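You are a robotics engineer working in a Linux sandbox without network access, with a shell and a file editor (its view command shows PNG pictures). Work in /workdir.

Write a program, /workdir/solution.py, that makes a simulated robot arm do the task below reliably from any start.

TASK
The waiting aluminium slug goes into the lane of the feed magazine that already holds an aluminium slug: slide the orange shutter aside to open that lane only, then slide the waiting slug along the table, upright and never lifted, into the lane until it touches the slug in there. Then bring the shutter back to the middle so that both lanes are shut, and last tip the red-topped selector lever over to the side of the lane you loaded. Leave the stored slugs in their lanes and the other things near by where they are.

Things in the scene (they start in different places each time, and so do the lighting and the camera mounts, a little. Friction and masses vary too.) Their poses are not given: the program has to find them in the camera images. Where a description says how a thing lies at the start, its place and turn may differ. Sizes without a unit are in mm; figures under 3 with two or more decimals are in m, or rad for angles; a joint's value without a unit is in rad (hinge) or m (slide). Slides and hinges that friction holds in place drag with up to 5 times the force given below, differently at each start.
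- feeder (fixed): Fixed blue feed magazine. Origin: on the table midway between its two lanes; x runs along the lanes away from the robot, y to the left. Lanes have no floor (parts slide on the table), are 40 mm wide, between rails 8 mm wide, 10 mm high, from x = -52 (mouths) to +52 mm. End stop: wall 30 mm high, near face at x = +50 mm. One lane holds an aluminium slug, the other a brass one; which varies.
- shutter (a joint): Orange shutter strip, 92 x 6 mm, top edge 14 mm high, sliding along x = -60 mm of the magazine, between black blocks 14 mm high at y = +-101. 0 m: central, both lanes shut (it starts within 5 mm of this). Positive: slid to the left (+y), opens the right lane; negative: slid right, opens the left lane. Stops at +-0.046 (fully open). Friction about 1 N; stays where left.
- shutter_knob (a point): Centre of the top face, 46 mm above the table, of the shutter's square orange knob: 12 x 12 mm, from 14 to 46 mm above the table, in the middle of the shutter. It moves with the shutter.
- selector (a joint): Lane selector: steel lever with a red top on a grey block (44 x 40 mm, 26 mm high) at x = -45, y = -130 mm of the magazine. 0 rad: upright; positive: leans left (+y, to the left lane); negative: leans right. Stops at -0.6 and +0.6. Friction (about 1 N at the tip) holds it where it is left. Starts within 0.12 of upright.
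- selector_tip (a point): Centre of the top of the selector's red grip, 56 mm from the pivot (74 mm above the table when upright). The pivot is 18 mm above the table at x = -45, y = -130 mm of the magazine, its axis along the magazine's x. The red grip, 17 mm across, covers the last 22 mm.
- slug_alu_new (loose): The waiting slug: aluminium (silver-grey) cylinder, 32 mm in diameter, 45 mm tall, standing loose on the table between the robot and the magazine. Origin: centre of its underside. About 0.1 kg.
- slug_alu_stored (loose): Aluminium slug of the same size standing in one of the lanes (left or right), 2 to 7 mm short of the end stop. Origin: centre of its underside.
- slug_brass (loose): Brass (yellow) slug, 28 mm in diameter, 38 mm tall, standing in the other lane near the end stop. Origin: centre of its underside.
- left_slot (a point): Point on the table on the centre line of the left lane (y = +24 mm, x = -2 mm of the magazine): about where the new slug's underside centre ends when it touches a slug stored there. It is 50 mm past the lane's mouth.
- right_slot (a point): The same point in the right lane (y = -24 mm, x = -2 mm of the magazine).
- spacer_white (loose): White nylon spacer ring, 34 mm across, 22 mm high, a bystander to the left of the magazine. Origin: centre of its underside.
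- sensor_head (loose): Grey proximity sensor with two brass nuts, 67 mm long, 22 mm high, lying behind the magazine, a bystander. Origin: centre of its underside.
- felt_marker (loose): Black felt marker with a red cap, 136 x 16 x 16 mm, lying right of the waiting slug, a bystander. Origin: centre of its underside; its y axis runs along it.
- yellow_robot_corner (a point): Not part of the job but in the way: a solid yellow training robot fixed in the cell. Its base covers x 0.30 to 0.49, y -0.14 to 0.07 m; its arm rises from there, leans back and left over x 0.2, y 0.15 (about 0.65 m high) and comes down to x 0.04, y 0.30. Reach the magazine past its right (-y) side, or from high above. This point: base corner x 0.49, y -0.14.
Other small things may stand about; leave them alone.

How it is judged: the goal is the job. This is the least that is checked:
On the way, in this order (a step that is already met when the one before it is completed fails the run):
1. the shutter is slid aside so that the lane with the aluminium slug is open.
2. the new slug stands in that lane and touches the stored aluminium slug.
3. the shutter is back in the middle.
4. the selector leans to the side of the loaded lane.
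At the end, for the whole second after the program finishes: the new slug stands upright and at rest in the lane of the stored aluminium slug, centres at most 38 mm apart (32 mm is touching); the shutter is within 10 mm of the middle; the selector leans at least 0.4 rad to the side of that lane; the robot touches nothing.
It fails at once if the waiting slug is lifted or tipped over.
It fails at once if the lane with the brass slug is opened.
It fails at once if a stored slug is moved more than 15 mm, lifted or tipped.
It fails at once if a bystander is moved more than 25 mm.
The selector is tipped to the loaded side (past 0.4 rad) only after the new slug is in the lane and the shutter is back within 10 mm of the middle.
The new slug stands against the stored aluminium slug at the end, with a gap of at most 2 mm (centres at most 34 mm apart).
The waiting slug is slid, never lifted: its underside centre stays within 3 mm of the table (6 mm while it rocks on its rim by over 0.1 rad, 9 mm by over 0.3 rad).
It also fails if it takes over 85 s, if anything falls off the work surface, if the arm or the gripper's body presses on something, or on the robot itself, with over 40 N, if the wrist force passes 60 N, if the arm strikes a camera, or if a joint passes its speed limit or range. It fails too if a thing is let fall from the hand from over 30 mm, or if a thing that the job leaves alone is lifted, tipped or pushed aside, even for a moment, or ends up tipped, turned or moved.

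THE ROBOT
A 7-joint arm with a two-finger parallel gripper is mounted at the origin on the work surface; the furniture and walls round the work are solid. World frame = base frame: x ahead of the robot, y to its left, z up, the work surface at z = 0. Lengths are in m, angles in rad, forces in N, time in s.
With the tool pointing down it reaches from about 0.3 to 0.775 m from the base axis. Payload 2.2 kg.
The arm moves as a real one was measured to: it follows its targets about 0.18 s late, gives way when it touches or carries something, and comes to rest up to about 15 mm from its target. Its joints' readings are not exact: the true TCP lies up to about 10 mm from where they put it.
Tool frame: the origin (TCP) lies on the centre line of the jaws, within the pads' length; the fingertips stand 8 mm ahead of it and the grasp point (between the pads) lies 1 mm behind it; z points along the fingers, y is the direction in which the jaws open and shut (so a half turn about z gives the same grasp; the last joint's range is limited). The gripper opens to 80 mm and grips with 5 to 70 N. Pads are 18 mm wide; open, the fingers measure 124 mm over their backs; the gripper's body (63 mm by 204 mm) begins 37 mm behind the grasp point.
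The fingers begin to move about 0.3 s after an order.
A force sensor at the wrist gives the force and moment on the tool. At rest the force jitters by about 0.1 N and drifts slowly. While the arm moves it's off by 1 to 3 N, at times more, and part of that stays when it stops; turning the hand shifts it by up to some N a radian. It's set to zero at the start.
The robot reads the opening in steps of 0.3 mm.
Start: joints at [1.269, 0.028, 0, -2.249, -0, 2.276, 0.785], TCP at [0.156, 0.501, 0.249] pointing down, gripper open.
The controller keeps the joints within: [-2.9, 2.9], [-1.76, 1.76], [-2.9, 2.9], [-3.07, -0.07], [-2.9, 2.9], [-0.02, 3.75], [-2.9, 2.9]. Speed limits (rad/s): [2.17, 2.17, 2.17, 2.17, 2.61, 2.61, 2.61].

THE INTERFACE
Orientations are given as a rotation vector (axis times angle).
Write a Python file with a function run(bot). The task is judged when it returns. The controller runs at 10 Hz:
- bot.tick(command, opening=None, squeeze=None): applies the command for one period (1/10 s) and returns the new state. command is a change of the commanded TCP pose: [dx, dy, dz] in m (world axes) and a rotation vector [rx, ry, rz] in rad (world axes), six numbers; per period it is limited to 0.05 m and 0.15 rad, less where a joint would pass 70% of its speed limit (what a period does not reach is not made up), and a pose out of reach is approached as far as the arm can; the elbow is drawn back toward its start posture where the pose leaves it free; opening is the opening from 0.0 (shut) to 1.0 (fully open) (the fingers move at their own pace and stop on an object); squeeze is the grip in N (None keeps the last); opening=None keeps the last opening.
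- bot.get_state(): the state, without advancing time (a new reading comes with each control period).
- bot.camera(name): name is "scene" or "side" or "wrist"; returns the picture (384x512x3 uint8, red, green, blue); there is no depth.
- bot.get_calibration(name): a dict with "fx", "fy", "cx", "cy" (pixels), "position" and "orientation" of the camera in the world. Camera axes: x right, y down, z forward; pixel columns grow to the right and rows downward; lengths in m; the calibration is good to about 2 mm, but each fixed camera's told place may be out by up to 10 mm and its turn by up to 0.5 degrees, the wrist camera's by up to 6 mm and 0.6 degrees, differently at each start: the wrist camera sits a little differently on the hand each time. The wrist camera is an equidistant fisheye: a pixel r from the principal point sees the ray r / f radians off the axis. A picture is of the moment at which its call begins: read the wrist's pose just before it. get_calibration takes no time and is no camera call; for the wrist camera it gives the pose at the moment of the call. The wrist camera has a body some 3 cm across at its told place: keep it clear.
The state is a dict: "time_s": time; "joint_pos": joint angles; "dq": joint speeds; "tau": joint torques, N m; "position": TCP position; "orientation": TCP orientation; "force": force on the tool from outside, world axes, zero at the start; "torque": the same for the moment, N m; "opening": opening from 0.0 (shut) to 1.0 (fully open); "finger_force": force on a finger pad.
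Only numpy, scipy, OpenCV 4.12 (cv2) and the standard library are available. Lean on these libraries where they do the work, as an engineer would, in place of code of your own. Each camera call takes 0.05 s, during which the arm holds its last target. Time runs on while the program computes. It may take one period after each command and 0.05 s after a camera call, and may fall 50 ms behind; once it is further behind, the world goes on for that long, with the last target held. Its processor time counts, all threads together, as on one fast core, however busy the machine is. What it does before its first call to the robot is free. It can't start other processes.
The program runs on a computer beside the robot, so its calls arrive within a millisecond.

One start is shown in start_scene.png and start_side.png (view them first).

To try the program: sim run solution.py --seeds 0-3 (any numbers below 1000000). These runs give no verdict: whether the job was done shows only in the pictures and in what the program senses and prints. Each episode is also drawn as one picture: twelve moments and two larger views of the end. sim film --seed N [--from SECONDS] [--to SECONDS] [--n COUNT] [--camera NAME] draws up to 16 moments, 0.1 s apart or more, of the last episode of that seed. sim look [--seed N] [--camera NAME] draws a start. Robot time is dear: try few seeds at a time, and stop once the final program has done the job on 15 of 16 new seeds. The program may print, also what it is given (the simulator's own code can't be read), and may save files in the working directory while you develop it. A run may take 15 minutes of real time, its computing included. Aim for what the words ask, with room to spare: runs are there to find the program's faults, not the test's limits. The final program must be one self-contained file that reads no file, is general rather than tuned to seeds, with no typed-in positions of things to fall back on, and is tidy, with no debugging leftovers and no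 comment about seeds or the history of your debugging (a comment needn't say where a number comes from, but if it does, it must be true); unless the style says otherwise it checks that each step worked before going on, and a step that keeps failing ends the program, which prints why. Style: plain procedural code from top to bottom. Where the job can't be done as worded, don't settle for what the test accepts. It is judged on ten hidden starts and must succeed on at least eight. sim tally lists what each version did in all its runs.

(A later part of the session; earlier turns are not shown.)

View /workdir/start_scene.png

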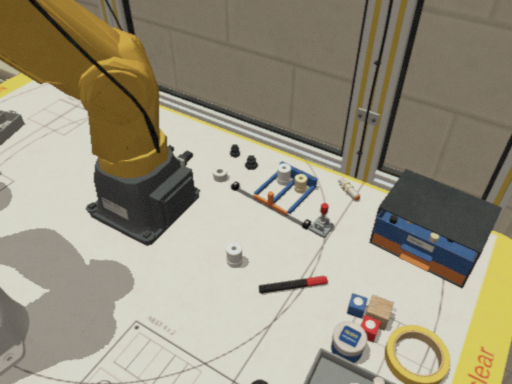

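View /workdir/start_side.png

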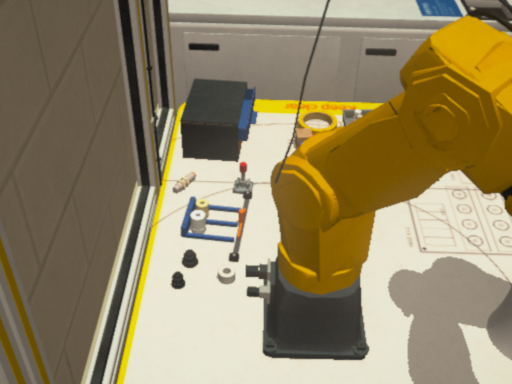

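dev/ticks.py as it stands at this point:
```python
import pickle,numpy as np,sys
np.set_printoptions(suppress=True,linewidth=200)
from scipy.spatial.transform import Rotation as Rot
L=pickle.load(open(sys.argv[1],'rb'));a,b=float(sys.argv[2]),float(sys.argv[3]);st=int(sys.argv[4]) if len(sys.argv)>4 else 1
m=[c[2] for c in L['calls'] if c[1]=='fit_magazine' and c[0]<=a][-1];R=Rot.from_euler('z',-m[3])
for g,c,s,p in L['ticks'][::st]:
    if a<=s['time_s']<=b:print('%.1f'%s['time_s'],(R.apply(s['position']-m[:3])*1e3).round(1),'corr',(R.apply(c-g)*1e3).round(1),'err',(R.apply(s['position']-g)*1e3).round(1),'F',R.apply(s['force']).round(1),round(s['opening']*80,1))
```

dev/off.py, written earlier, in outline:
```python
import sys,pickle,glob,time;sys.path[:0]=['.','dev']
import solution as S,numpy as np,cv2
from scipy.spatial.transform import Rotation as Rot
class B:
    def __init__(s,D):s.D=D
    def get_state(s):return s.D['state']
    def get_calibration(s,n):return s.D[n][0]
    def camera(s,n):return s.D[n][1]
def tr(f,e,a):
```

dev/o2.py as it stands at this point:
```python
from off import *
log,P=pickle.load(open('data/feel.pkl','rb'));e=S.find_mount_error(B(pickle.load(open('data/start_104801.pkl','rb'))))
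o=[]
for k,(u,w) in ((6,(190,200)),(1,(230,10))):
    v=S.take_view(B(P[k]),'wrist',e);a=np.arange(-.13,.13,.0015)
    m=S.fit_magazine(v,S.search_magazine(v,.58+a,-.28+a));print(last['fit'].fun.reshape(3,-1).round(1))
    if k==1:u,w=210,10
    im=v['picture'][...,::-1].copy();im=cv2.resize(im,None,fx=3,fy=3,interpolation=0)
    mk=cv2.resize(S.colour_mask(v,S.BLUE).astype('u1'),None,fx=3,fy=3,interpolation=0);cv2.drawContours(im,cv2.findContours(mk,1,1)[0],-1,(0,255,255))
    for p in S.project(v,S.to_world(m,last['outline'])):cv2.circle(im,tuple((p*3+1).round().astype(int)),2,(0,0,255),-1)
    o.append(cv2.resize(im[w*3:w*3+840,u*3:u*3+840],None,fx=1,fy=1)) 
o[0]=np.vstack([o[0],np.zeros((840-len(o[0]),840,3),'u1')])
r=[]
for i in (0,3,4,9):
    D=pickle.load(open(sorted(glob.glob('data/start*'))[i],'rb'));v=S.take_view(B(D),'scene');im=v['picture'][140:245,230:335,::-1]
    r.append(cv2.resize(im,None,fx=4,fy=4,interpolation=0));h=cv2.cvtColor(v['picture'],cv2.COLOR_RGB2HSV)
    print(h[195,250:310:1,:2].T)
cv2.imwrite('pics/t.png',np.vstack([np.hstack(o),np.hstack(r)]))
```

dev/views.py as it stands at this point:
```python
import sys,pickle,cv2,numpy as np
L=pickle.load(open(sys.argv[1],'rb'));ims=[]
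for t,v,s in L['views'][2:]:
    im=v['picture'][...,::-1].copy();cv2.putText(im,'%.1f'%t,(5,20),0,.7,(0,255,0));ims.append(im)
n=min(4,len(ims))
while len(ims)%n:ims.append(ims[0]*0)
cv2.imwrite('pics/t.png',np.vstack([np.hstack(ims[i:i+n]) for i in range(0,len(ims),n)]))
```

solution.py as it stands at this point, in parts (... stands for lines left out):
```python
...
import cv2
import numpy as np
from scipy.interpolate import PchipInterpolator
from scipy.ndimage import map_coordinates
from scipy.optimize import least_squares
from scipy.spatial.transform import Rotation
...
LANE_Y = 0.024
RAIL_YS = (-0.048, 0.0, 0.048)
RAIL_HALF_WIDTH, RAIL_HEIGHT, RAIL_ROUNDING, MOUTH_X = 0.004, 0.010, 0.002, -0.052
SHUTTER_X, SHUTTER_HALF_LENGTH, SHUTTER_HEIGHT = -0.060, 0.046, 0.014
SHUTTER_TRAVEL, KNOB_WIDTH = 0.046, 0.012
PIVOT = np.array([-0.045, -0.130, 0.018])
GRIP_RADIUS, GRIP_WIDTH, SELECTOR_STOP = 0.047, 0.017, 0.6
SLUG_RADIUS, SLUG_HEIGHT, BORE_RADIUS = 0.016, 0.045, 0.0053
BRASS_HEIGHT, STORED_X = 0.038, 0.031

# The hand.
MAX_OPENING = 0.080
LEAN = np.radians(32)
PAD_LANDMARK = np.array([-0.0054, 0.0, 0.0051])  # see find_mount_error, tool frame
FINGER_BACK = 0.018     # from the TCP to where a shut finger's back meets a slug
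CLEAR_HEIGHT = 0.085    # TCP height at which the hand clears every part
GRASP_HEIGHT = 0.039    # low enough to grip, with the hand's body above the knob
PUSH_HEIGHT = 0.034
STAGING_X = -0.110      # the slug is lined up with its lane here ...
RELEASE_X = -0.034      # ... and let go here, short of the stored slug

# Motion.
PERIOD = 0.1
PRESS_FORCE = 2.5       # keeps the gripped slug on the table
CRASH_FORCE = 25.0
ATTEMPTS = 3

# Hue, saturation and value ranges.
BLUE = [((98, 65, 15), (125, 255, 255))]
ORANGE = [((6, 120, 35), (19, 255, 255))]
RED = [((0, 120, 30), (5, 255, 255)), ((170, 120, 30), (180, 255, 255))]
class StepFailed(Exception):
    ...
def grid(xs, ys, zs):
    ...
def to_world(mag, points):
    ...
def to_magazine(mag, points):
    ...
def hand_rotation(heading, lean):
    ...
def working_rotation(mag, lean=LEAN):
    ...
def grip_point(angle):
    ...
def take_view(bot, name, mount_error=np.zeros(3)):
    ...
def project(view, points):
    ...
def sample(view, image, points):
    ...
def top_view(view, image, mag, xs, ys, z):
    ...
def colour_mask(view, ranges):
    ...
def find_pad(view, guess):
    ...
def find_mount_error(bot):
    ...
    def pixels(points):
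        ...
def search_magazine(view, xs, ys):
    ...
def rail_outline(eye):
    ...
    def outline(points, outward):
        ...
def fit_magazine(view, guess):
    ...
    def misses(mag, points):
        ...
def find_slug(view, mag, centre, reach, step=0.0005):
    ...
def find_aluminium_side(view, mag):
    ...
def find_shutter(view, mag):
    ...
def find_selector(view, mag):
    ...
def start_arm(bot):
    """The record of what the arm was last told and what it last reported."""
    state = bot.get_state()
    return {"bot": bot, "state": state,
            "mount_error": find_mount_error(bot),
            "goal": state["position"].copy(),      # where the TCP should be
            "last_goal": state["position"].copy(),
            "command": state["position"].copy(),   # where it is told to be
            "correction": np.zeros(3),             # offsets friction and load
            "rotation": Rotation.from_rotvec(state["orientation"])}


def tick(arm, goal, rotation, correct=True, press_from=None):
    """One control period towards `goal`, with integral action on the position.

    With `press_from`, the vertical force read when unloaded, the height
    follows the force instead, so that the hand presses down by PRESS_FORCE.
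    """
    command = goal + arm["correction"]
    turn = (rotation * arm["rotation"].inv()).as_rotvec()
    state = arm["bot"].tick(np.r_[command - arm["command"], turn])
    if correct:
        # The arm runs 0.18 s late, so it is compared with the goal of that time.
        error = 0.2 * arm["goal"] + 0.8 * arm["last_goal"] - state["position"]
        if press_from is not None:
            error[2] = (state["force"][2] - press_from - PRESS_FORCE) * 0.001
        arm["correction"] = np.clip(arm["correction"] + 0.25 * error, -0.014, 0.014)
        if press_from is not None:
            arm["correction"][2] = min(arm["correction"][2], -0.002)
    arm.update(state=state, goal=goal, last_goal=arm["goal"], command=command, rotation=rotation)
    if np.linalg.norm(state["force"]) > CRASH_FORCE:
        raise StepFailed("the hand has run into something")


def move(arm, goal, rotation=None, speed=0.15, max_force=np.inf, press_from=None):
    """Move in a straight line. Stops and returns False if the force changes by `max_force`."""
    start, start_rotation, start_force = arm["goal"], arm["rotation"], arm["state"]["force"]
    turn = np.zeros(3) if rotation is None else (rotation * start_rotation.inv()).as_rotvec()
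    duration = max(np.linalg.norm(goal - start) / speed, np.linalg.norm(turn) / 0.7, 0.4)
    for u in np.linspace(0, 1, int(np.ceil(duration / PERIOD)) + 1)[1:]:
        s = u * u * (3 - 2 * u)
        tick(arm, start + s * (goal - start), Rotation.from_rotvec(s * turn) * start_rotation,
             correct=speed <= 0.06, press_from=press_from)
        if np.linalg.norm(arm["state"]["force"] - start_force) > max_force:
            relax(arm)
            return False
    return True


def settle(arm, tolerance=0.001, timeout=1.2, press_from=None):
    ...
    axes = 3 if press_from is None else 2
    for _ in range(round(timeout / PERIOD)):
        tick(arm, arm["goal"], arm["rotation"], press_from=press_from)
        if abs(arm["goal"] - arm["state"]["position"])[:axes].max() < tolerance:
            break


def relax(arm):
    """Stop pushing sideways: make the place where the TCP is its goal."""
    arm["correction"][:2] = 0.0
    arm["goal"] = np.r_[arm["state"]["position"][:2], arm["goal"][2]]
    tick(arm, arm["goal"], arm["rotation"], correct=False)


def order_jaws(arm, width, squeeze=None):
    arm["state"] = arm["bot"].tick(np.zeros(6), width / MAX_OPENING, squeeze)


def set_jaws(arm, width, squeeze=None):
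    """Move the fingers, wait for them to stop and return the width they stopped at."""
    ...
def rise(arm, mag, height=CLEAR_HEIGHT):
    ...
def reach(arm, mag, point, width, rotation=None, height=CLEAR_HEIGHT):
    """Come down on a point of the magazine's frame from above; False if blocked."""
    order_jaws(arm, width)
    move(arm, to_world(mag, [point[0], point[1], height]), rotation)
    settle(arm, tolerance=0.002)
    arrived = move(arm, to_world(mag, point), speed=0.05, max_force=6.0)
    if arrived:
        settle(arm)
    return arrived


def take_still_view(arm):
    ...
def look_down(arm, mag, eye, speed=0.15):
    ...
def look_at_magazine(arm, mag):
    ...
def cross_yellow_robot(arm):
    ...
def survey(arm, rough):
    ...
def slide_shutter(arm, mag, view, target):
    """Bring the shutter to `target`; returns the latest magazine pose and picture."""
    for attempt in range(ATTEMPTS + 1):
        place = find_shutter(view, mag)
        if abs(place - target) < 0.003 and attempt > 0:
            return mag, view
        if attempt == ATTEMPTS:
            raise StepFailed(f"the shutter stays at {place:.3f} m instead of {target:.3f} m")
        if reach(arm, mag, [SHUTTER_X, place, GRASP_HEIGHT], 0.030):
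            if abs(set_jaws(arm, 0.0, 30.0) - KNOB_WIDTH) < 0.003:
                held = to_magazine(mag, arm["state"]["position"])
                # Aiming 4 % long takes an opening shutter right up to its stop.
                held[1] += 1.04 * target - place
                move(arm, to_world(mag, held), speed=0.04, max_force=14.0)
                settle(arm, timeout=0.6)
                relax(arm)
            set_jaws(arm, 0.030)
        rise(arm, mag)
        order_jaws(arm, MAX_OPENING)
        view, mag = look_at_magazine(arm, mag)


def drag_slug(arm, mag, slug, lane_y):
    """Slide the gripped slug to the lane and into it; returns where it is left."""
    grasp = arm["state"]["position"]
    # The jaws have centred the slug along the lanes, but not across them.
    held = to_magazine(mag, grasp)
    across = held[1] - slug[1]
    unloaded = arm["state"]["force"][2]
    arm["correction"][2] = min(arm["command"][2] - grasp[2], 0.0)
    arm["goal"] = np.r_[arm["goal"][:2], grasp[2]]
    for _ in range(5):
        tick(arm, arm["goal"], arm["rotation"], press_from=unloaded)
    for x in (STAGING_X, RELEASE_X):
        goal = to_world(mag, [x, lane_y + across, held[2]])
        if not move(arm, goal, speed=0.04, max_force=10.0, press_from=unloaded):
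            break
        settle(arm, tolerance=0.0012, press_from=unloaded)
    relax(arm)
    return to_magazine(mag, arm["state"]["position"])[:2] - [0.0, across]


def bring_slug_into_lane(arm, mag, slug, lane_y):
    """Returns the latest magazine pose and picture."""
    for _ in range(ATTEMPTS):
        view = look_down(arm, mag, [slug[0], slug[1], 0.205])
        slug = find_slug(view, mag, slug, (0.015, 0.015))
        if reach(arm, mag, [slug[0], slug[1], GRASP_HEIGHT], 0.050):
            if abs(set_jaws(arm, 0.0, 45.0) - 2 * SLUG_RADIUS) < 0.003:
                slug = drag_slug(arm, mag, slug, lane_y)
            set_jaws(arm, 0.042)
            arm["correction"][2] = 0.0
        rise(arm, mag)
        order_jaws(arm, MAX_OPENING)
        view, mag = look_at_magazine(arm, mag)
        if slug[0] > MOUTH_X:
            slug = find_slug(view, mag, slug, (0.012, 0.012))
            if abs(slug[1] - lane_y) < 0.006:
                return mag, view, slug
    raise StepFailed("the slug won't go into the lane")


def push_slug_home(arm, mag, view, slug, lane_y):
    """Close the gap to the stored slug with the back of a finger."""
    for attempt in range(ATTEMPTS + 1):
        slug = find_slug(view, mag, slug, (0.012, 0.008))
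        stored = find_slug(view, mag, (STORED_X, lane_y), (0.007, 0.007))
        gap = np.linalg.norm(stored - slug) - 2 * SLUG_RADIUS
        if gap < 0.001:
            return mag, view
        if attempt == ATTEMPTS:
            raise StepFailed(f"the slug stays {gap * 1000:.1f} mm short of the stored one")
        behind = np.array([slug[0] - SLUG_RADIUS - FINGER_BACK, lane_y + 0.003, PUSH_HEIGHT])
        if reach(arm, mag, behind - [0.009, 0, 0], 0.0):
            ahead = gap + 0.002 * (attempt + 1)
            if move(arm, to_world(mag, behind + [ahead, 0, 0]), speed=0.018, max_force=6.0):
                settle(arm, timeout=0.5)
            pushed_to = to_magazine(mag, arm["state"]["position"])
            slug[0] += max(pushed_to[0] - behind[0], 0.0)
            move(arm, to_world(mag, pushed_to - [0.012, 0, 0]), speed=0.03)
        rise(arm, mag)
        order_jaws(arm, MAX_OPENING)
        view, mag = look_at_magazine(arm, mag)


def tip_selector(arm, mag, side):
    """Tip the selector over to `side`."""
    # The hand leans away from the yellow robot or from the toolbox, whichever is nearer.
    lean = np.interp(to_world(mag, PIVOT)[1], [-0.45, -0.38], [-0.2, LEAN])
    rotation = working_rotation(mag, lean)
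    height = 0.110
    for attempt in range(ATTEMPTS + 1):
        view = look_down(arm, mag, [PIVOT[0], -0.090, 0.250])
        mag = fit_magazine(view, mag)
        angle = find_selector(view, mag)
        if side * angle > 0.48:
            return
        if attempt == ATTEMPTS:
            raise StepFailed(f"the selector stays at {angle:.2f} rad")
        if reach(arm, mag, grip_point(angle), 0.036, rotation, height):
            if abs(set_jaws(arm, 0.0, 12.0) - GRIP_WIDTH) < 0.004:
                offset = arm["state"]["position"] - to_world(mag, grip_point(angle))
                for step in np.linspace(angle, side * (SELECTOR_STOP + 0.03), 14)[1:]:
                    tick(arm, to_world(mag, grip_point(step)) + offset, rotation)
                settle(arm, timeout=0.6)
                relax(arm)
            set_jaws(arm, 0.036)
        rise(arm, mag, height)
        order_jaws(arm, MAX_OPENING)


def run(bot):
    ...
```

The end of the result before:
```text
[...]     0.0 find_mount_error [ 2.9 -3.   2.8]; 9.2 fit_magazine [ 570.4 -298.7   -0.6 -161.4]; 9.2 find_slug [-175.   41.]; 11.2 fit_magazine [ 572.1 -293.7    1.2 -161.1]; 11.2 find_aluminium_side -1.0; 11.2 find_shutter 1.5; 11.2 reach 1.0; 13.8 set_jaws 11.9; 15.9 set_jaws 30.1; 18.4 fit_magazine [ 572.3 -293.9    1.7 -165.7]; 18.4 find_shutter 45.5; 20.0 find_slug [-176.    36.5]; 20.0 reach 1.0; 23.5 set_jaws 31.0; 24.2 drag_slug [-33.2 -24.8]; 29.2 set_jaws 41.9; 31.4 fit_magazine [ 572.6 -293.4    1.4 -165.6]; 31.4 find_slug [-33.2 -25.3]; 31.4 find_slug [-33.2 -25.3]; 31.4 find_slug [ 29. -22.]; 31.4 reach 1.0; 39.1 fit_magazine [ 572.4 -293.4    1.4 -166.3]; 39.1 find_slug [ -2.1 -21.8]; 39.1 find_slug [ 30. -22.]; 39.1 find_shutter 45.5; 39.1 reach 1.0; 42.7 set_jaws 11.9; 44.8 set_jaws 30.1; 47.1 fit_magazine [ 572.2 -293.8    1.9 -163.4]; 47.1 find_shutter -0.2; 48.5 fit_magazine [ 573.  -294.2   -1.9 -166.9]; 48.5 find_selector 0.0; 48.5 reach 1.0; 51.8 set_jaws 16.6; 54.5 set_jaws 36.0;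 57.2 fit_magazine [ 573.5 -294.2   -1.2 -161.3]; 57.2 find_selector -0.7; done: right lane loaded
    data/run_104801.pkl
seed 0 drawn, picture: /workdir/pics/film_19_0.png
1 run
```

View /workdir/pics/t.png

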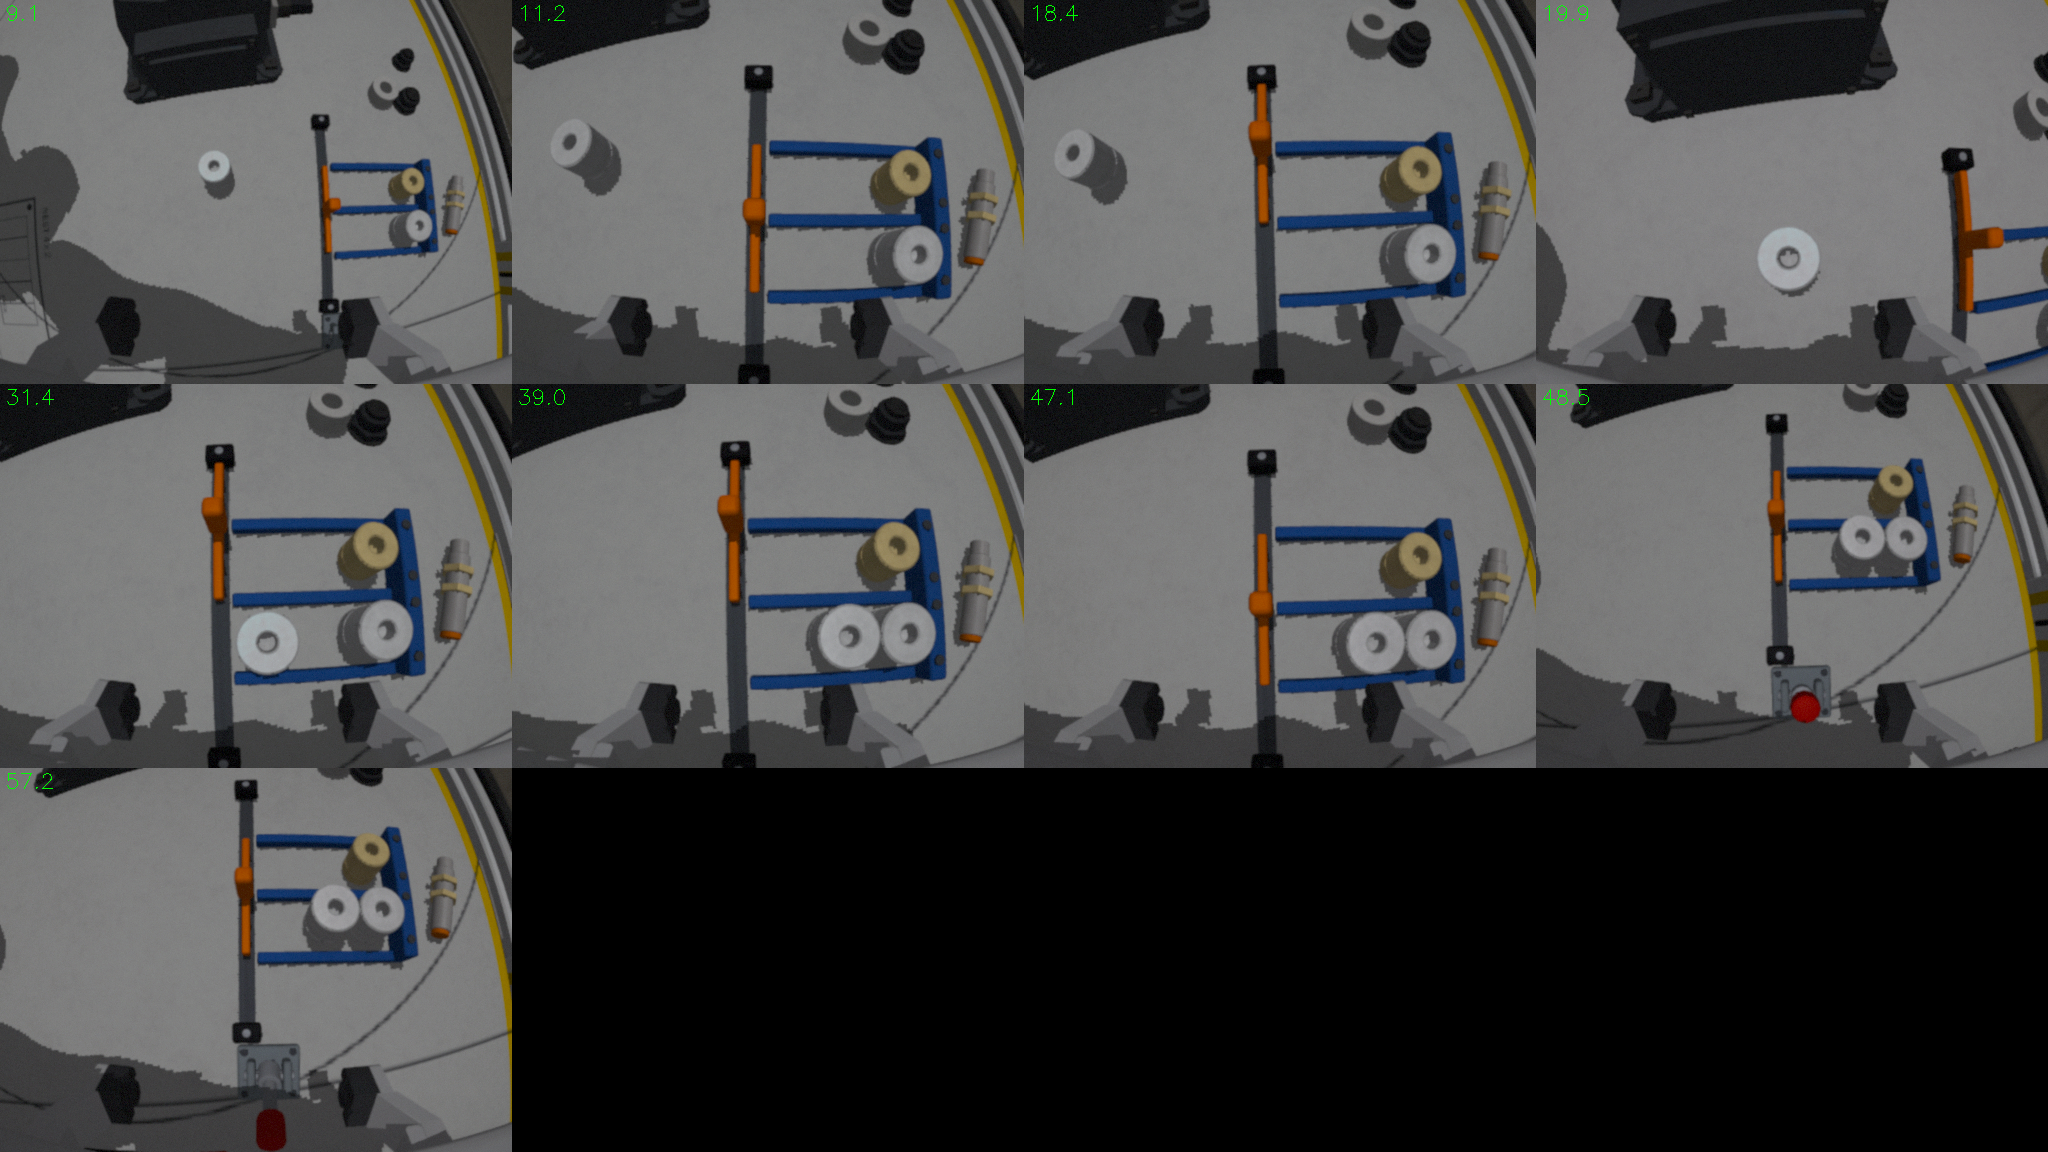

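```bash
cd /workdir; python3 dev/ticks.py data/run_104801.pkl 21 30.5;echo; python3 dev/ticks.py data/run_104801.pkl 32 37.8 2; echo;python3 dev/ticks.py data/run_104801.pkl 49.5 56 2; sim film --seed 0 --from 33 --to 37.5 --n 12 --camera wrist; sim tally
```

```text
21.0 [-173.5   35.1   80.9] corr [-3.1  3.2  0.9] err [ 2.5 -1.4 -4.1] F [-0.3 -0.2  0.4] 50.1
21.1 [-174.    35.4   81.8] corr [-3.7  3.5  1.9] err [ 2.  -1.1 -3.2] F [ 0.1 -0.   0.4] 50.1
21.2 [-174.6   35.6   83. ] corr [-4.2  3.8  2.7] err [ 1.4 -0.9 -2. ] F [ 0.1 -0.1  0.5] 50.1
21.3 [-175.1   35.8   84.1] corr [-4.6  4.1  3.2] err [ 0.9 -0.7 -0.9] F [-0.2  0.3  0.2] 50.1
21.4 [-175.5   36.2   84.9] corr [-4.8  4.2  3.4] err [ 0.5 -0.3  1.2] F [-0.1  0.3  0.4] 50.1
21.5 [-175.9   36.8   85.2] corr [-4.9  4.3  3.4] err [0.1 0.3 5. ] F [-0.1  0.1  0.4] 50.1
21.6 [-176.5   37.6   84.7] corr [-4.9  4.2  3.3] err [-0.5  1.1  9.7] F [0.2 0.1 0.4] 50.1
21.7 [-177.3   38.2   83.7] corr [-4.8  4.   2.9] err [-1.3  1.7 14.9] F [-0.1 -0.1  0.4] 50.1
21.8 [-178.2   38.6   81.5] corr [-4.5  3.6  1.7] err [-2.2  2.1 19.5] F [-0.   0.3  0.9] 50.1
21.9 [-178.7   38.8   77.1] corr [-3.9  3.  -0.2] err [-2.7  2.3 21.9] F [-0.2  0.1  1.3] 50.1
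22.0 [-179.3   39.    70. ] corr [-3.3  2.4 -2.6] err [-3.3  2.5 21.1] F [-0.3  0.4  1.2] 50.1
22.1 [-180.8   39.3   61.1] corr [-2.4  1.8 -4.9] err [-4.8  2.8 17.3] F [ 0.2 -0.4  1.2] 50.1
22.2 [-182.6   39.7   51.9] corr [-1.2  1.1 -6.7] err [-6.6  3.2 11.6] F [-0.2  0.2 -0.1] 50.1
22.3 [-184.2   40.1   44. ] corr [ 0.4  0.3 -7.7] err [-8.2  3.6  5. ] F [-0.2  0.6  0. ] 50.1
22.4 [-184.1   40.1   38.8] corr [ 2.4 -0.6 -8. ] err [-8.1  3.6 -0.2] F [-0.5  0.4 -0. ] 50.1
22.5 [-182.5   39.5   36.6] corr [ 4.5 -1.5 -7.7] err [-6.5  3.  -2.4] F [-0.4  0.2  0.4] 50.1
22.6 [-179.9   38.4   36.4] corr [ 6.1 -2.3 -7.1] err [-3.9  1.9 -2.6] F [-0.7  0.1  0.6] 50.1
22.7 [-177.3   37.1   37.1] corr [ 7.1 -2.7 -6.4] err [-1.3  0.6 -1.9] F [-0.2  0.2  0.5] 50.1
22.8 [-175.4   36.1   37.8] corr [ 7.4 -2.9 -6. ] err [ 0.6 -0.4 -1.2] F [-0.1  0.2  0.2] 50.1
22.9 [-174.3   35.5   38.3] corr [ 7.3 -2.8 -5.7] err [ 1.7 -1.  -0.7] F [-0.1  0.3  0.4] 50.1
23.0 [-173.9   35.3   38.5] corr [ 6.8 -2.5 -5.5] err [ 2.1 -1.2 -0.5] F [-0.2  0.1  0.4] 50.1
23.1 [-173.9   35.3   38.5] corr [ 6.3 -2.2 -5.4] err [ 2.1 -1.2 -0.5] F [-0.2  0.1  0.4] 50.1
23.2 [-173.9   35.3   38.5] corr [ 5.8 -1.9 -5.3] err [ 2.1 -1.2 -0.5] F [-0.2  0.1  0.4] 50.1
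23.3 [-173.9   35.3   38.5] corr [ 5.3 -1.6 -5.2] err [ 2.1 -1.2 -0.5] F [-0.2  0.2  0.4] 50.1
23.4 [-173.9   35.3   38.5] corr [ 4.8 -1.3 -5. ] err [ 2.1 -1.2 -0.5] F [-0.2  0.1  0.5] 50.1
23.5 [-173.9   35.3   38.6] corr [ 4.3 -1.  -4.9] err [ 2.1 -1.2 -0.4] F [-0.2  0.1  0.4] 50.1
24.3 [-173.9   35.3   38.5] corr [ 3.7 -0.7 -4.5] err [ 2.1 -1.2 -0. ] F [-0.1  0.1  0.9] 31.0
24.4 [-173.9   35.3   38.5] corr [ 3.2 -0.4 -5.1] err [ 2.1 -1.2  0. ] F [-0.2  0.1  0.9] 31.0
24.5 [-173.9   35.3   38.5] corr [ 2.7 -0.1 -5.7] err [ 2.1 -1.2 -0. ] F [-0.2  0.   0.9] 31.0
24.6 [-173.9   35.3   38.5] corr [ 2.2  0.2 -6.3] err [ 2.1 -1.2 -0. ] F [-0.2  0.1  1.3] 31.0
24.7 [-173.9   35.3   38.5] corr [ 1.7  0.5 -6.8] err [ 2.1 -1.2 -0. ] F [-0.3  0.   1.6] 31.0
24.8 [-173.9   35.3   38.5] corr [ 1.1  0.8 -7.3] err [ 1.7 -0.9 -0. ] F [-0.3  0.2  2. ] 31.0
24.9 [-173.9   35.3   38.5] corr [ 0.6  1.1 -7.6] err [ 0.7  0.1 -0. ] F [-0.3 -0.   2.2] 31.0
25.0 [-173.9   35.3   38.5] corr [ 0.1  1.4 -7.9] err [-1.   1.7 -0. ] F [-0.4  0.   2.4] 31.0
25.1 [-173.9   35.3   38.5] corr [-0.2  1.6 -8.2] err [-3.2  3.8 -0. ] F [-0.4 -0.1  2.4] 31.0
25.2 [-173.9   35.3   38.5] corr [-0.3  1.5 -8.4] err [-5.9  6.3 -0. ] F [-0.4  0.   2.3] 31.0
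25.3 [-173.5   35.    38.5] corr [ 0.   0.9 -8.7] err [-8.6  9.  -0. ] F [-0.9  0.3  2.3] 31.0
25.4 [-171.3   33.8   38.6] corr [ 0.9 -0.1 -9. ] err [-9.9 11.   0. ] F [-1.1  0.8  2.5] 31.0
25.5 [-167.5   31.1   38.7] corr [ 1.9 -1.4 -9.2] err [-9.9 11.8  0.1] F [-0.5  0.6  2.2] 31.0
25.6 [-162.9   27.4   38.8] corr [ 2.7 -2.8 -9.5] err [-9.3 11.9  0.3] F [-0.3  0.2  2. ] 31.0
25.7 [-158.1   22.8   38.9] corr [ 3.3 -4.2 -9.9] err [-8.7 11.1  0.3] F [-1.2  0.3  2.9] 31.0
25.8 [-153.4   17.6   39. ] corr [  3.6  -5.2 -10. ] err [-8.2 10.   0.4] F [-1.1  0.4  2.7] 31.0
25.9 [-148.7   12.5   39. ] corr [  3.8  -5.9 -10.2] err [-7.8  8.9  0.5] F [-0.7  0.7  3. ] 31.0
26.0 [-144.1    7.6   39.1] corr [  3.8  -6.4 -10.3] err [-7.5  7.9  0.6] F [-1.1  0.5  3.5] 31.0
26.1 [-139.6    3.    39.2] corr [  3.7  -6.5 -10.3] err [-7.2  7.2  0.7] F [-0.6  0.4  4.2] 31.0
26.2 [-135.4   -1.3   39.2] corr [  3.6  -6.6 -10.1] err [-7.   6.7  0.7] F [-1.   0.2  3. ] 31.0
26.3 [-131.2   -5.3   39.3] corr [  3.5  -6.5 -10.2] err [-6.6  6.3  0.8] F [-0.7  0.8  3.3] 31.0
26.4 [-127.3   -8.9   39.3] corr [  3.4  -6.4 -10.2] err [-6.1  5.9  0.8] F [-0.3  0.1  3.8] 31.0
26.5 [-123.5  -12.2   39.4] corr [  3.3  -6.4 -10.1] err [-5.5  5.5  0.8] F [-0.9  0.7  4. ] 31.0
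26.6 [-120.1  -15.3   39.4] corr [  3.2  -6.4 -10. ] err [-4.8  5.   0.9] F [-1.2  0.8  4.2] 31.0
26.7 [-117.   -18.1   39.4] corr [ 3.1 -6.4 -9.8] err [-4.   4.3  0.9] F [-1.   0.9  3.7] 31.0
26.8 [-114.4  -20.5   39.4] corr [ 3.  -6.5 -9.7] err [-3.   3.4  0.9] F [-1.1  0.4  4. ] 31.0
26.9 [-112.3  -22.5   39.5] corr [ 2.9 -6.5 -9.6] err [-1.9  2.4  0.9] F [-1.1  0.6  3.7] 31.0
27.0 [-110.7  -24.    39.5] corr [ 2.8 -6.5 -9.5] err [-0.7  1.2  0.9] F [-1.1  0.5  4.3] 31.0
27.1 [-109.7  -25.    39.5] corr [ 2.7 -6.6 -9.2] err [0.3 0.2 1. ] F [-0.5  0.8  4. ] 31.0
27.2 [-109.2  -25.6   39.5] corr [ 2.5 -6.5 -9.1] err [ 0.1 -0.4  1. ] F [-0.9  0.7  4.1] 31.0
27.3 [-109.   -25.8   39.5] corr [ 2.3 -6.4 -8.9] err [-1.4 -0.6  1. ] F [-0.6  0.9  3.7] 31.0
27.4 [-108.6  -26.2   39.5] corr [ 2.1 -6.3 -8.8] err [-3.7 -1.   1. ] F [-0.9  0.7  3.7] 31.0
27.5 [-107.7  -26.8   39.5] corr [ 2.  -6.1 -8.8] err [-6.4 -1.6  1. ] F [-0.9  0.9  3.9] 31.0
27.6 [-106.1  -27.8   39.5] corr [ 2.1 -5.6 -8.6] err [-9.1 -2.6  1. ] F [-1.2  0.5  3.5] 31.0
27.7 [-103.4  -28.7   39.6] corr [ 2.6 -5.  -8.6] err [-11.4  -3.4   1. ] F [-1.2  0.1  2.9] 31.0
27.8 [-99.5 -29.   39.6] corr [ 3.4 -4.1 -8.7] err [-12.8  -3.8   1.1] F [-1.   0.4  3. ] 31.0
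27.9 [-94.4 -28.7  39.7] corr [ 4.2 -3.2 -8.8] err [-13.4  -3.5   1.1] F [-0.6 -0.5  2.8] 31.0
28.0 [-88.3 -27.8  39.7] corr [ 5.1 -2.3 -9. ] err [-13.3  -2.6   1.2] F [-0.8 -0.   3.1] 31.0
28.1 [-81.6 -26.6  39.8] corr [ 5.8 -1.7 -9.1] err [-12.6  -1.4   1.2] F [-0.6 -0.1  3.1] 31.0
28.2 [-74.9 -25.5  39.8] corr [ 6.3 -1.3 -9.1] err [-11.8  -0.3   1.3] F [-1.3 -0.1  2.9] 31.0
28.3 [-68.2 -24.6  39.9] corr [ 6.5 -1.2 -9.2] err [-10.9   0.6   1.4] F [-1.3  0.3  3.4] 31.0
28.4 [-61.9 -24.2  39.9] corr [ 6.6 -1.4 -9.2] err [-10.    1.    1.4] F [-1.2 -0.1  3.7] 31.0
28.5 [-56.1 -24.1  40. ] corr [ 6.6 -1.6 -9.2] err [-9.   1.1  1.4] F [-1.4 -0.3  3.3] 31.0
28.6 [-50.7 -24.3  40. ] corr [ 6.6 -1.9 -9.2] err [-8.   0.9  1.5] F [-0.8  0.   2.9] 31.0
28.7 [-45.9 -24.7  40.1] corr [ 6.5 -2.1 -9.3] err [-6.8  0.5  1.5] F [-0.8  0.2  4. ] 31.0
28.8 [-41.7 -25.1  40.1] corr [ 6.4 -2.3 -9.2] err [-5.4  0.1  1.6] F [-0.9 -0.1  4. ] 31.0
28.9 [-38.2 -25.4  40.1] corr [ 6.4 -2.3 -9. ] err [-3.6 -0.2  1.6] F [-1.  -0.1  3.9] 31.0
29.0 [-35.6 -25.7  40.1] corr [ 6.3 -2.2 -8.9] err [-1.6 -0.5  1.6] F [-0.6  0.1  4.3] 31.0
29.1 [-33.9 -25.9  40.1] corr [ 6.2 -2.1 -8.6] err [ 0.1 -0.7  1.6] F [-0.8  0.2  4.2] 31.0
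29.2 [-33.2 -26.   40.1] corr [ 0.   0.  -8.4] err [ 0.7 -0.1  1.6] F [-0.8 -0.1  4.7] 31.0
30.0 [-35.6 -24.3  34.2] corr [0. 0. 0.] err [-1.7  1.6 -9.2] F [-0.1  0.1  0.4] 41.9
30.1 [-35.  -24.3  35.3] corr [0. 0. 0.] err [ -1.2   1.6 -19.6] F [-0.5 -0.2  0.1] 41.9
30.2 [-33.3 -24.7  40.9] corr [0. 0. 0.] err [  0.5   1.2 -27.8] F [-0.2 -0.4 -0.3] 41.9
30.3 [-31.3 -25.   51.7] corr [0. 0. 0.] err [  2.5   0.9 -28.5] F [ 0.6  0.2 -0.5] 41.9
30.4 [-29.3 -25.6  65.5] corr [0. 0. 0.] err [  4.6   0.3 -19.5] F [0.5 0.1 0.3] 41.9

32.1 [-67.7 -25.1  82.4] corr [-2.4  1.3  0.7] err [ 8.5 -4.1 -2.6] F [-0.2  0.4  0.6] 44.5
32.4 [-72.7 -22.2  83.9] corr [-6.   2.9  1.9] err [ 3.5 -1.2 -1.1] F [-0.1 -0.1  0.1] 24.7
32.5 [-76.1 -20.4  85.2] corr [-7.2  3.3  2.2] err [0.1 0.6 1.4] F [-0.   0.1  0.6] 4.7
32.8 [-77.8 -19.6  84.2] corr [-7.   2.8  2.1] err [-1.6  1.4  8.5] F [ 0.3 -0.   0.9] 0.3
33.0 [-79.8 -18.9  80.2] corr [-6.   2.1  1.1] err [-3.6  2.1 17.3] F [0.1 0.1 0.7] 0.3
33.1 [-80.8 -18.8  69.2] corr [-4.   1.  -2.3] err [-4.6  2.2 19.9] F [0.8 0.6 0.6] 0.3
33.4 [-83.  -17.9  51.4] corr [-1.5 -0.1 -5.7] err [-6.8  3.1 12.9] F [ 0.9 -0.4  0.7] 0.3
33.5 [-84.1 -17.3  36.9] corr [ 2.2 -1.8 -6.7] err [-8.   3.7  2.9] F [-0.3 -0.1  0.3] 0.3
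33.8 [-80.6 -19.4  32.5] corr [ 5.8 -3.5 -6.1] err [-4.5  1.6 -1.5] F [ 0.1  0.  -0.2] 0.3
34.0 [-76.1 -22.1  33.4] corr [ 7.5 -3.9 -5.4] err [ 0.1 -1.1 -0.6] F [ 0.  -0.1  0.8] 0.3
34.1 [-74.1 -22.7  34. ] corr [ 7.1 -3.2 -5.2] err [ 2.1 -1.7  0. ] F [0.1 0.1 0.5] 0.3
34.4 [-74.  -22.4  33.9] corr [ 6.  -2.4 -5.2] err [ 2.2 -1.4 -0.1] F [-0.   0.1  0.4] 0.3
34.5 [-74.  -22.3  33.8] corr [ 4.9 -1.8 -5.1] err [ 2.2 -1.3 -0.2] F [-0.1  0.1  0.4] 0.3
34.8 [-74.  -22.3  33.8] corr [ 3.8 -1.1 -5. ] err [ 2.2 -1.3 -0.2] F [-0.1  0.1  0.4] 0.3
35.0 [-74.  -22.3  33.8] corr [ 2.7 -0.5 -4.9] err [ 1.3 -1.3 -0.2] F [-0.1  0.1  0.4] 0.3
35.1 [-74.  -22.2  33.7] corr [ 1.8  0.2 -4.8] err [-1.1 -1.2 -0.3] F [ 0.  -0.1  0.3] 0.3
35.4 [-73.6 -21.2  33.7] corr [ 1.4  0.7 -4.6] err [-4.3 -0.2 -0.3] F [-0.1 -0.1  0.8] 0.3
35.5 [-72.6 -19.6  33.9] corr [ 2.3  0.6 -4.5] err [-7.9  1.4 -0.1] F [-0.2 -0.2  0.5] 0.3
35.8 [-67.8 -19.4  34.7] corr [ 4.3 -0.2 -4.6] err [-8.2  1.6  0.7] F [-0.4  0.3  0.3] 0.3
36.0 [-60.9 -20.   34.6] corr [ 5.9 -0.9 -4.9] err [-6.7  1.   0.6] F [-0.4  0.4  0.8] 0.3
36.1 [-54.  -20.4  34.5] corr [ 6.6 -1.4 -5.2] err [-5.1  0.6  0.5] F [-0.8 -0.   0.8] 0.3
36.4 [-47.9 -20.8  34.4] corr [ 6.6 -1.6 -5.5] err [-3.8  0.2  0.4] F [-0.8 -0.7  1. ] 0.3
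36.5 [-42.7 -20.8  34.3] corr [ 6.3 -1.7 -5.7] err [-2.8  0.2  0.3] F [-0.1 -0.1  1.1] 0.3
36.8 [-38.6 -20.7  34. ] corr [ 5.8 -1.8 -5.8] err [-1.8  0.3  0. ] F [-0.7  0.   0.8] 0.3
37.0 [-35.9 -20.8  33.8] corr [ 5.4 -2.  -5.8] err [-0.7  0.2 -0.2] F [-0.2  0.3  1.1] 0.3
37.1 [-34.6 -20.9  33.7] corr [ 5.  -2.1 -5.6] err [ 0.3  0.1 -0.3] F [-0.7 -0.   1.1] 0.3
37.4 [-34.5 -21.   33.7] corr [ 4.8 -2.1 -5.5] err [ 6.2  0.  -0.2] F [-0.8  0.   1.2] 0.3
37.5 [-34.9 -21.4  33.4] corr [ 3.9 -2.1 -5.4] err [11.8 -0.5 -0.3] F [-0.  -0.1  0.2] 0.3
37.8 [-36.4 -22.4  32.4] corr [ 2.2 -2.  -5.3] err [ 10.3  -1.4 -14.6] F [-0.2 -0.   0.3] 0.3

49.5 [ -36.6 -126.9  102.3] corr [-4.6 -1.3 -0.3] err [ 8.4  3.1 -7.7] F [0.1 0.2 0.2] 36.0
49.7 [ -41.7 -132.   108.3] corr [-8.2 -2.1  2.8] err [ 3.3 -2.  -1.7] F [ 0.  -0.4  0.6] 36.0
49.9 [ -45.1 -132.6  112.2] corr [-9.3 -0.9  3.1] err [-0.1 -2.6  2.2] F [-0.1  0.1  0.3] 36.0
50.1 [ -47.2 -131.2  112.4] corr [-9.   0.2  1.8] err [-2.2 -1.2  2.4] F [0.3 0.4 0.2] 36.0
50.3 [ -48.  -130.6  111.1] corr [-7.8  0.7  0.8] err [-3.  -0.6  1.1] F [0.1 0.1 0.1] 36.0
50.5 [ -48.1 -130.5  111. ] corr [-6.3  1.   0.3] err [-3.1 -0.5  2.5] F [-0.   0.   0.2] 36.0
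50.7 [ -47.9 -129.8  110.3] corr [-4.8  1.2 -0.2] err [-2.9  0.2 12. ] F [0.  0.2 0.6] 36.0
50.9 [ -48.  -128.5  103.2] corr [-3.3  0.9 -2.1] err [-3.   1.5 19.4] F [-0.9  0.1  0.6] 36.0
51.1 [ -48.4 -127.3   86. ] corr [-1.7  0.  -5.1] err [-3.4  2.7 15.3] F [-0.4  0.  -0.1] 36.0
51.3 [ -49.7 -126.3   68.6] corr [ 0.1 -1.5 -6.3] err [-4.7  3.7  3.6] F [0.2 0.  1. ] 36.0
51.5 [ -50.2 -126.1   61.8] corr [ 2.6 -3.4 -5.3] err [-5.2  3.9 -3.2] F [-0.3  0.4 -0.1] 36.0
51.7 [ -47.2 -128.3   64.5] corr [ 4.9 -5.1 -4. ] err [-2.2  1.7 -0.5] F [-0.3 -0.2  0.5] 36.0
52.6 [ -41.9 -130.6   65.7] corr [ 5.6 -5.7 -4.1] err [0.  2.3 0.1] F [-1.   0.7  0.8] 16.6
52.8 [ -41.9 -130.9   65.7] corr [ 4.2 -5.5 -4.4] err [0.1 6.5 0.5] F [-1.3  2.4  0.8] 16.6
53.0 [ -41.9 -131.7   65.7] corr [ 4.2 -7.2 -4.5] err [ 0.1 10.2  1.4] F [-1.8  4.1  1.9] 16.6
53.2 [ -41.8 -134.2   65.7] corr [  4.1 -10.6  -4.9] err [ 0.1 12.   2.6] F [-2.   4.6  2.4] 16.6
53.4 [ -41.7 -141.    64.9] corr [  3.9 -13.5  -5.7] err [0.3 9.4 3.6] F [-2.2  4.3  2.5] 16.6
53.6 [ -41.6 -148.5   62.7] corr [  3.4 -13.6  -6.7] err [0.4 5.9 3.5] F [-2.   3.8  2.3] 16.6
53.8 [ -41.5 -153.8   60.3] corr [  3.  -13.7  -7.5] err [0.5 4.5 3.6] F [-1.9  3.6  3.1] 16.6
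54.0 [ -41.4 -157.6   57.9] corr [  2.7 -13.7  -8.1] err [0.6 0.6 1.2] F [-1.7  3.1  3.2] 16.6
54.2 [ -41.4 -158.    57.7] corr [  2.4 -13.8  -8.7] err [0.5 0.2 1.1] F [-1.4  4.3  4.1] 16.6
54.4 [ -41.4 -158.    57.7] corr [  2.1 -13.8  -9.2] err [0.5 0.2 1. ] F [-1.6  4.2  4.3] 16.6
55.3 [ -41.8 -156.2   52. ] corr [ 0.   0.  -9.5] err [-0.3  1.8 -8.6] F [-0.1  0.   0.3] 36.0
55.5 [ -41.2 -156.7   53.7] corr [ 0.   0.  -9.5] err [  0.2   1.4 -29.6] F [-0.2  0.1 -0.1] 36.0
55.7 [ -37.5 -159.2   71.5] corr [ 0.   0.  -9.5] err [  3.9  -1.2 -34.6] F [ 0.2 -0.2 -0.9] 36.0
56.0 [ -35.  -160.2  101.9] corr [ 0.   0.  -9.5] err [ 7.4 -5.1 -9.8] F [ 0.2 -0.1  1.1] 36.0
picture: /workdir/pics/part_1_0.png
version 1, probe.py: 2 runs, on seeds 0; peak wrist force 0 N, highest fall 0 mm, largest shift of a thing to be left alone 0 mm
version 2, probe.py: 12 runs, on seeds 0-11; peak wrist force 0 N, highest fall 0 mm, largest shift of a thing to be left alone 0 mm
version 3, probe.py: 1 runs, on seeds 0; peak wrist force 1 N, highest fall 0 mm, largest shift of a thing to be left alone 0 mm
version 4, probe.py: 1 runs, on seeds 0; peak wrist force 17 N, highest fall 0 mm, largest shift of a thing to be left alone 0 mm
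version 5, logged.py: 1 runs, on seeds 0; peak wrist force 2 N, highest fall 0 mm, largest shift of a thing to be left alone 0 mm
version 6, logged.py: 1 runs, on seeds 0; peak wrist force 12 N, highest fall 0 mm, largest shift of a thing to be left alone 0 mm
version 7, logged.py: 1 runs, on seeds 0; peak wrist force 12 N, highest fall 0 mm, largest shift of a thing to be left alone 0 mm
The program as it stands hasn't run.
```

View /workdir/pics/part_1_0.png

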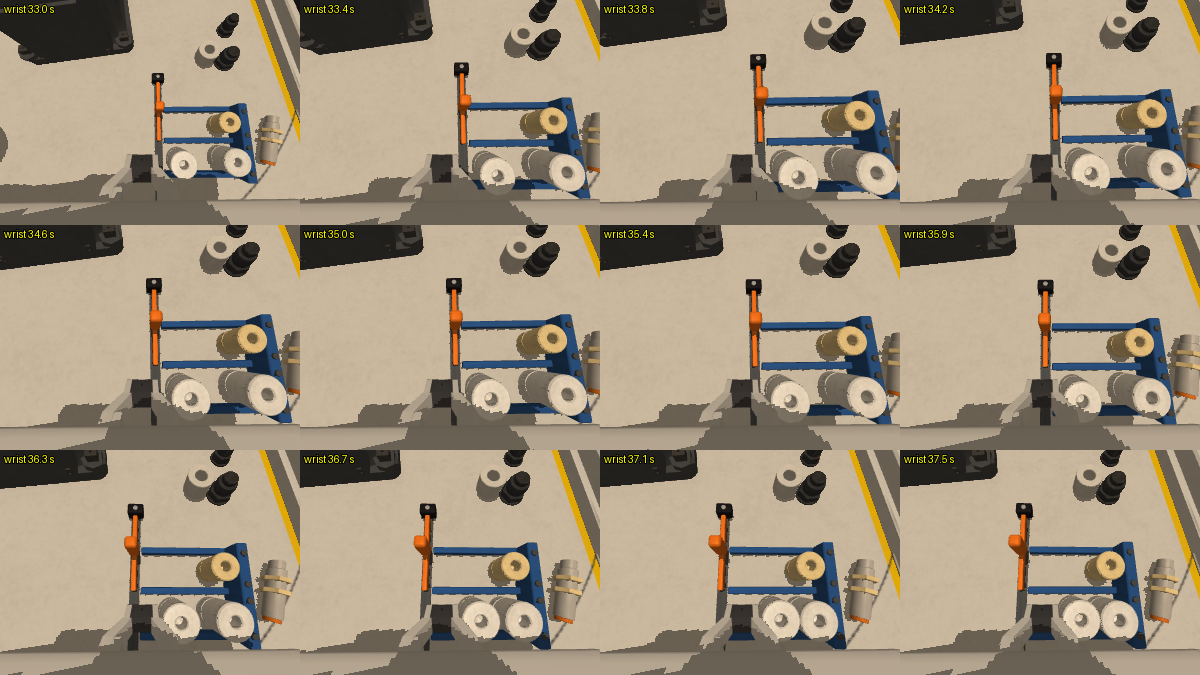

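```bash
cd /workdir; python3 - <<'E'
s=open('solution.py').read()
def rep(a,b):
    global s
    assert s.count(a)==1,a
    s=s.replace(a,b)
a=s.index("def tick(");b=s.index("def move(")
s=s[:a]+'''def tick(arm, goal, rotation, correct=True, press_from=None):
    """One control period towards `goal`, with PI feedback against the joints' friction.

    With `press_from`, the vertical force read when unloaded, the height
    follows the force instead, so that the hand presses down by PRESS_FORCE.
    """
    command = goal + arm["correction"] + 0.4 * arm["error"]
    turn = (rotation * arm["rotation"].inv()).as_rotvec()
    state = arm["bot"].tick(np.r_[command - arm["command"], turn])
    # The arm runs 0.18 s late, so it is compared with the goal of that time.
    error = 0.2 * arm["goal"] + 0.8 * arm["last_goal"] - state["position"]
    error = np.clip(error, -0.008, 0.008) if correct else np.zeros(3)
    correction = np.clip(arm["correction"] + 0.25 * error, -0.014, 0.014)
    if press_from is not None:
        error[2] = 0.0
        excess = state["force"][2] - press_from - PRESS_FORCE
        correction[2] = np.clip(arm["correction"][2] + 0.0003 * excess, -0.014, -0.0065)
    arm.update(state=state, goal=goal, last_goal=arm["goal"], command=command,
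               rotation=rotation, correction=correction, error=error)
    if np.linalg.norm(state["force"]) > CRASH_FORCE:
        raise StepFailed("the hand has run into something")


'''+s[b:]
rep('''            "rotation": Rotation.from_rotvec(state["orientation"])}''','''            "error": np.zeros(3),
            "rotation": Rotation.from_rotvec(state["orientation"])}''')
a=s.index("def relax(");b=s.index("def order_jaws(")
s=s[:a]+'''def relax(arm):
    """Stop pushing: make the place where the TCP is its goal, with a slight downward bias."""
    here = arm["state"]["position"]
    arm.update(goal=here, correction=np.array([0.0, 0.0, -0.003]), error=np.zeros(3))
    tick(arm, here, arm["rotation"], correct=False)


'''+s[b:]
rep("speed=0.05, max_force=6.0","speed=0.03, max_force=6.0")
rep("PRESS_FORCE = 2.5 ","PRESS_FORCE = 3.0 ")
rep("FINGER_BACK = 0.018     #","FINGER_BACK = 0.0165    #")
rep("behind - [0.009, 0, 0]","behind - [0.010, 0, 0]")
rep('''                held = to_magazine(mag, arm["state"]["position"])
                # Aim''','''                relax(arm)
                held = to_magazine(mag, arm["goal"])
                # Aim''')
rep("max_force=14.0","max_force=18.0")
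rep('''    grasp = arm["state"]["position"]
''','''    relax(arm)
''')
rep("held = to_magazine(mag, grasp)",'held = to_magazine(mag, arm["goal"])')
rep('''    arm["correction"][2] = min(arm["command"][2] - grasp[2], 0.0)
    arm["goal"] = np.r_[arm["goal"][:2], grasp[2]]
''','')
rep('''            arm["correction"][2] = 0.0
''','')
rep('''                offset = arm["state"]["position"] - to''','''                relax(arm)
                offset = arm["goal"] - to''')
rep("[PIVOT[0], -0.090, 0.250]","[PIVOT[0], -0.115, 0.250]")
rep("GRASP_HEIGHT], 0.050)","GRASP_HEIGHT], 0.052)")
open('solution.py','w').write(s)
E
cat > dev/o3.py <<'E'
from off import *
D=pickle.load(open('data/start_104801.pkl','rb'));o=[]
for f in sorted(glob.glob('data/w/*')):
    im=cv2.imread(f);D['wrist']=(D['wrist'][0],im[...,::-1].copy());e=S.find_mount_error(B(D))*1e3
    if abs(last['fit'].fun).max()>1.35:
        print(f,last['seen'],last['fit'].fun);im=cv2.resize(im[260:,60:400],None,fx=3,fy=3)
        for p in last['seen']:cv2.circle(im,tuple(((p-[60,260])*3).astype(int)),3,(0,255,0),-1)
        o.append(im)
cv2.imwrite('pics/t.png',np.vstack(o))
E
python3 dev/o3.py
```

View /workdir/pics/t.png

```text
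data/w/117.png [[136.  298.5]
 [331.  307.5]] [-0.26282315  3.01331903 -0.16141475 -2.93219924]
data/w/122.png [[138.  314. ]
 [334.  320.5]] [-0.1681014   1.74882342 -0.10964598 -1.70778816]
finger pads unclear: using the wrist camera's told place
data/w/133.png [[130. 311.]
 [336. 304.]] [ 0.49857287 -5.24714675  0.31360307  5.09926841]
data/w/146.png [[145.  321. ]
 [344.  325.5]] [-0.12875213  1.36647884 -0.10211731 -1.34812884]
```

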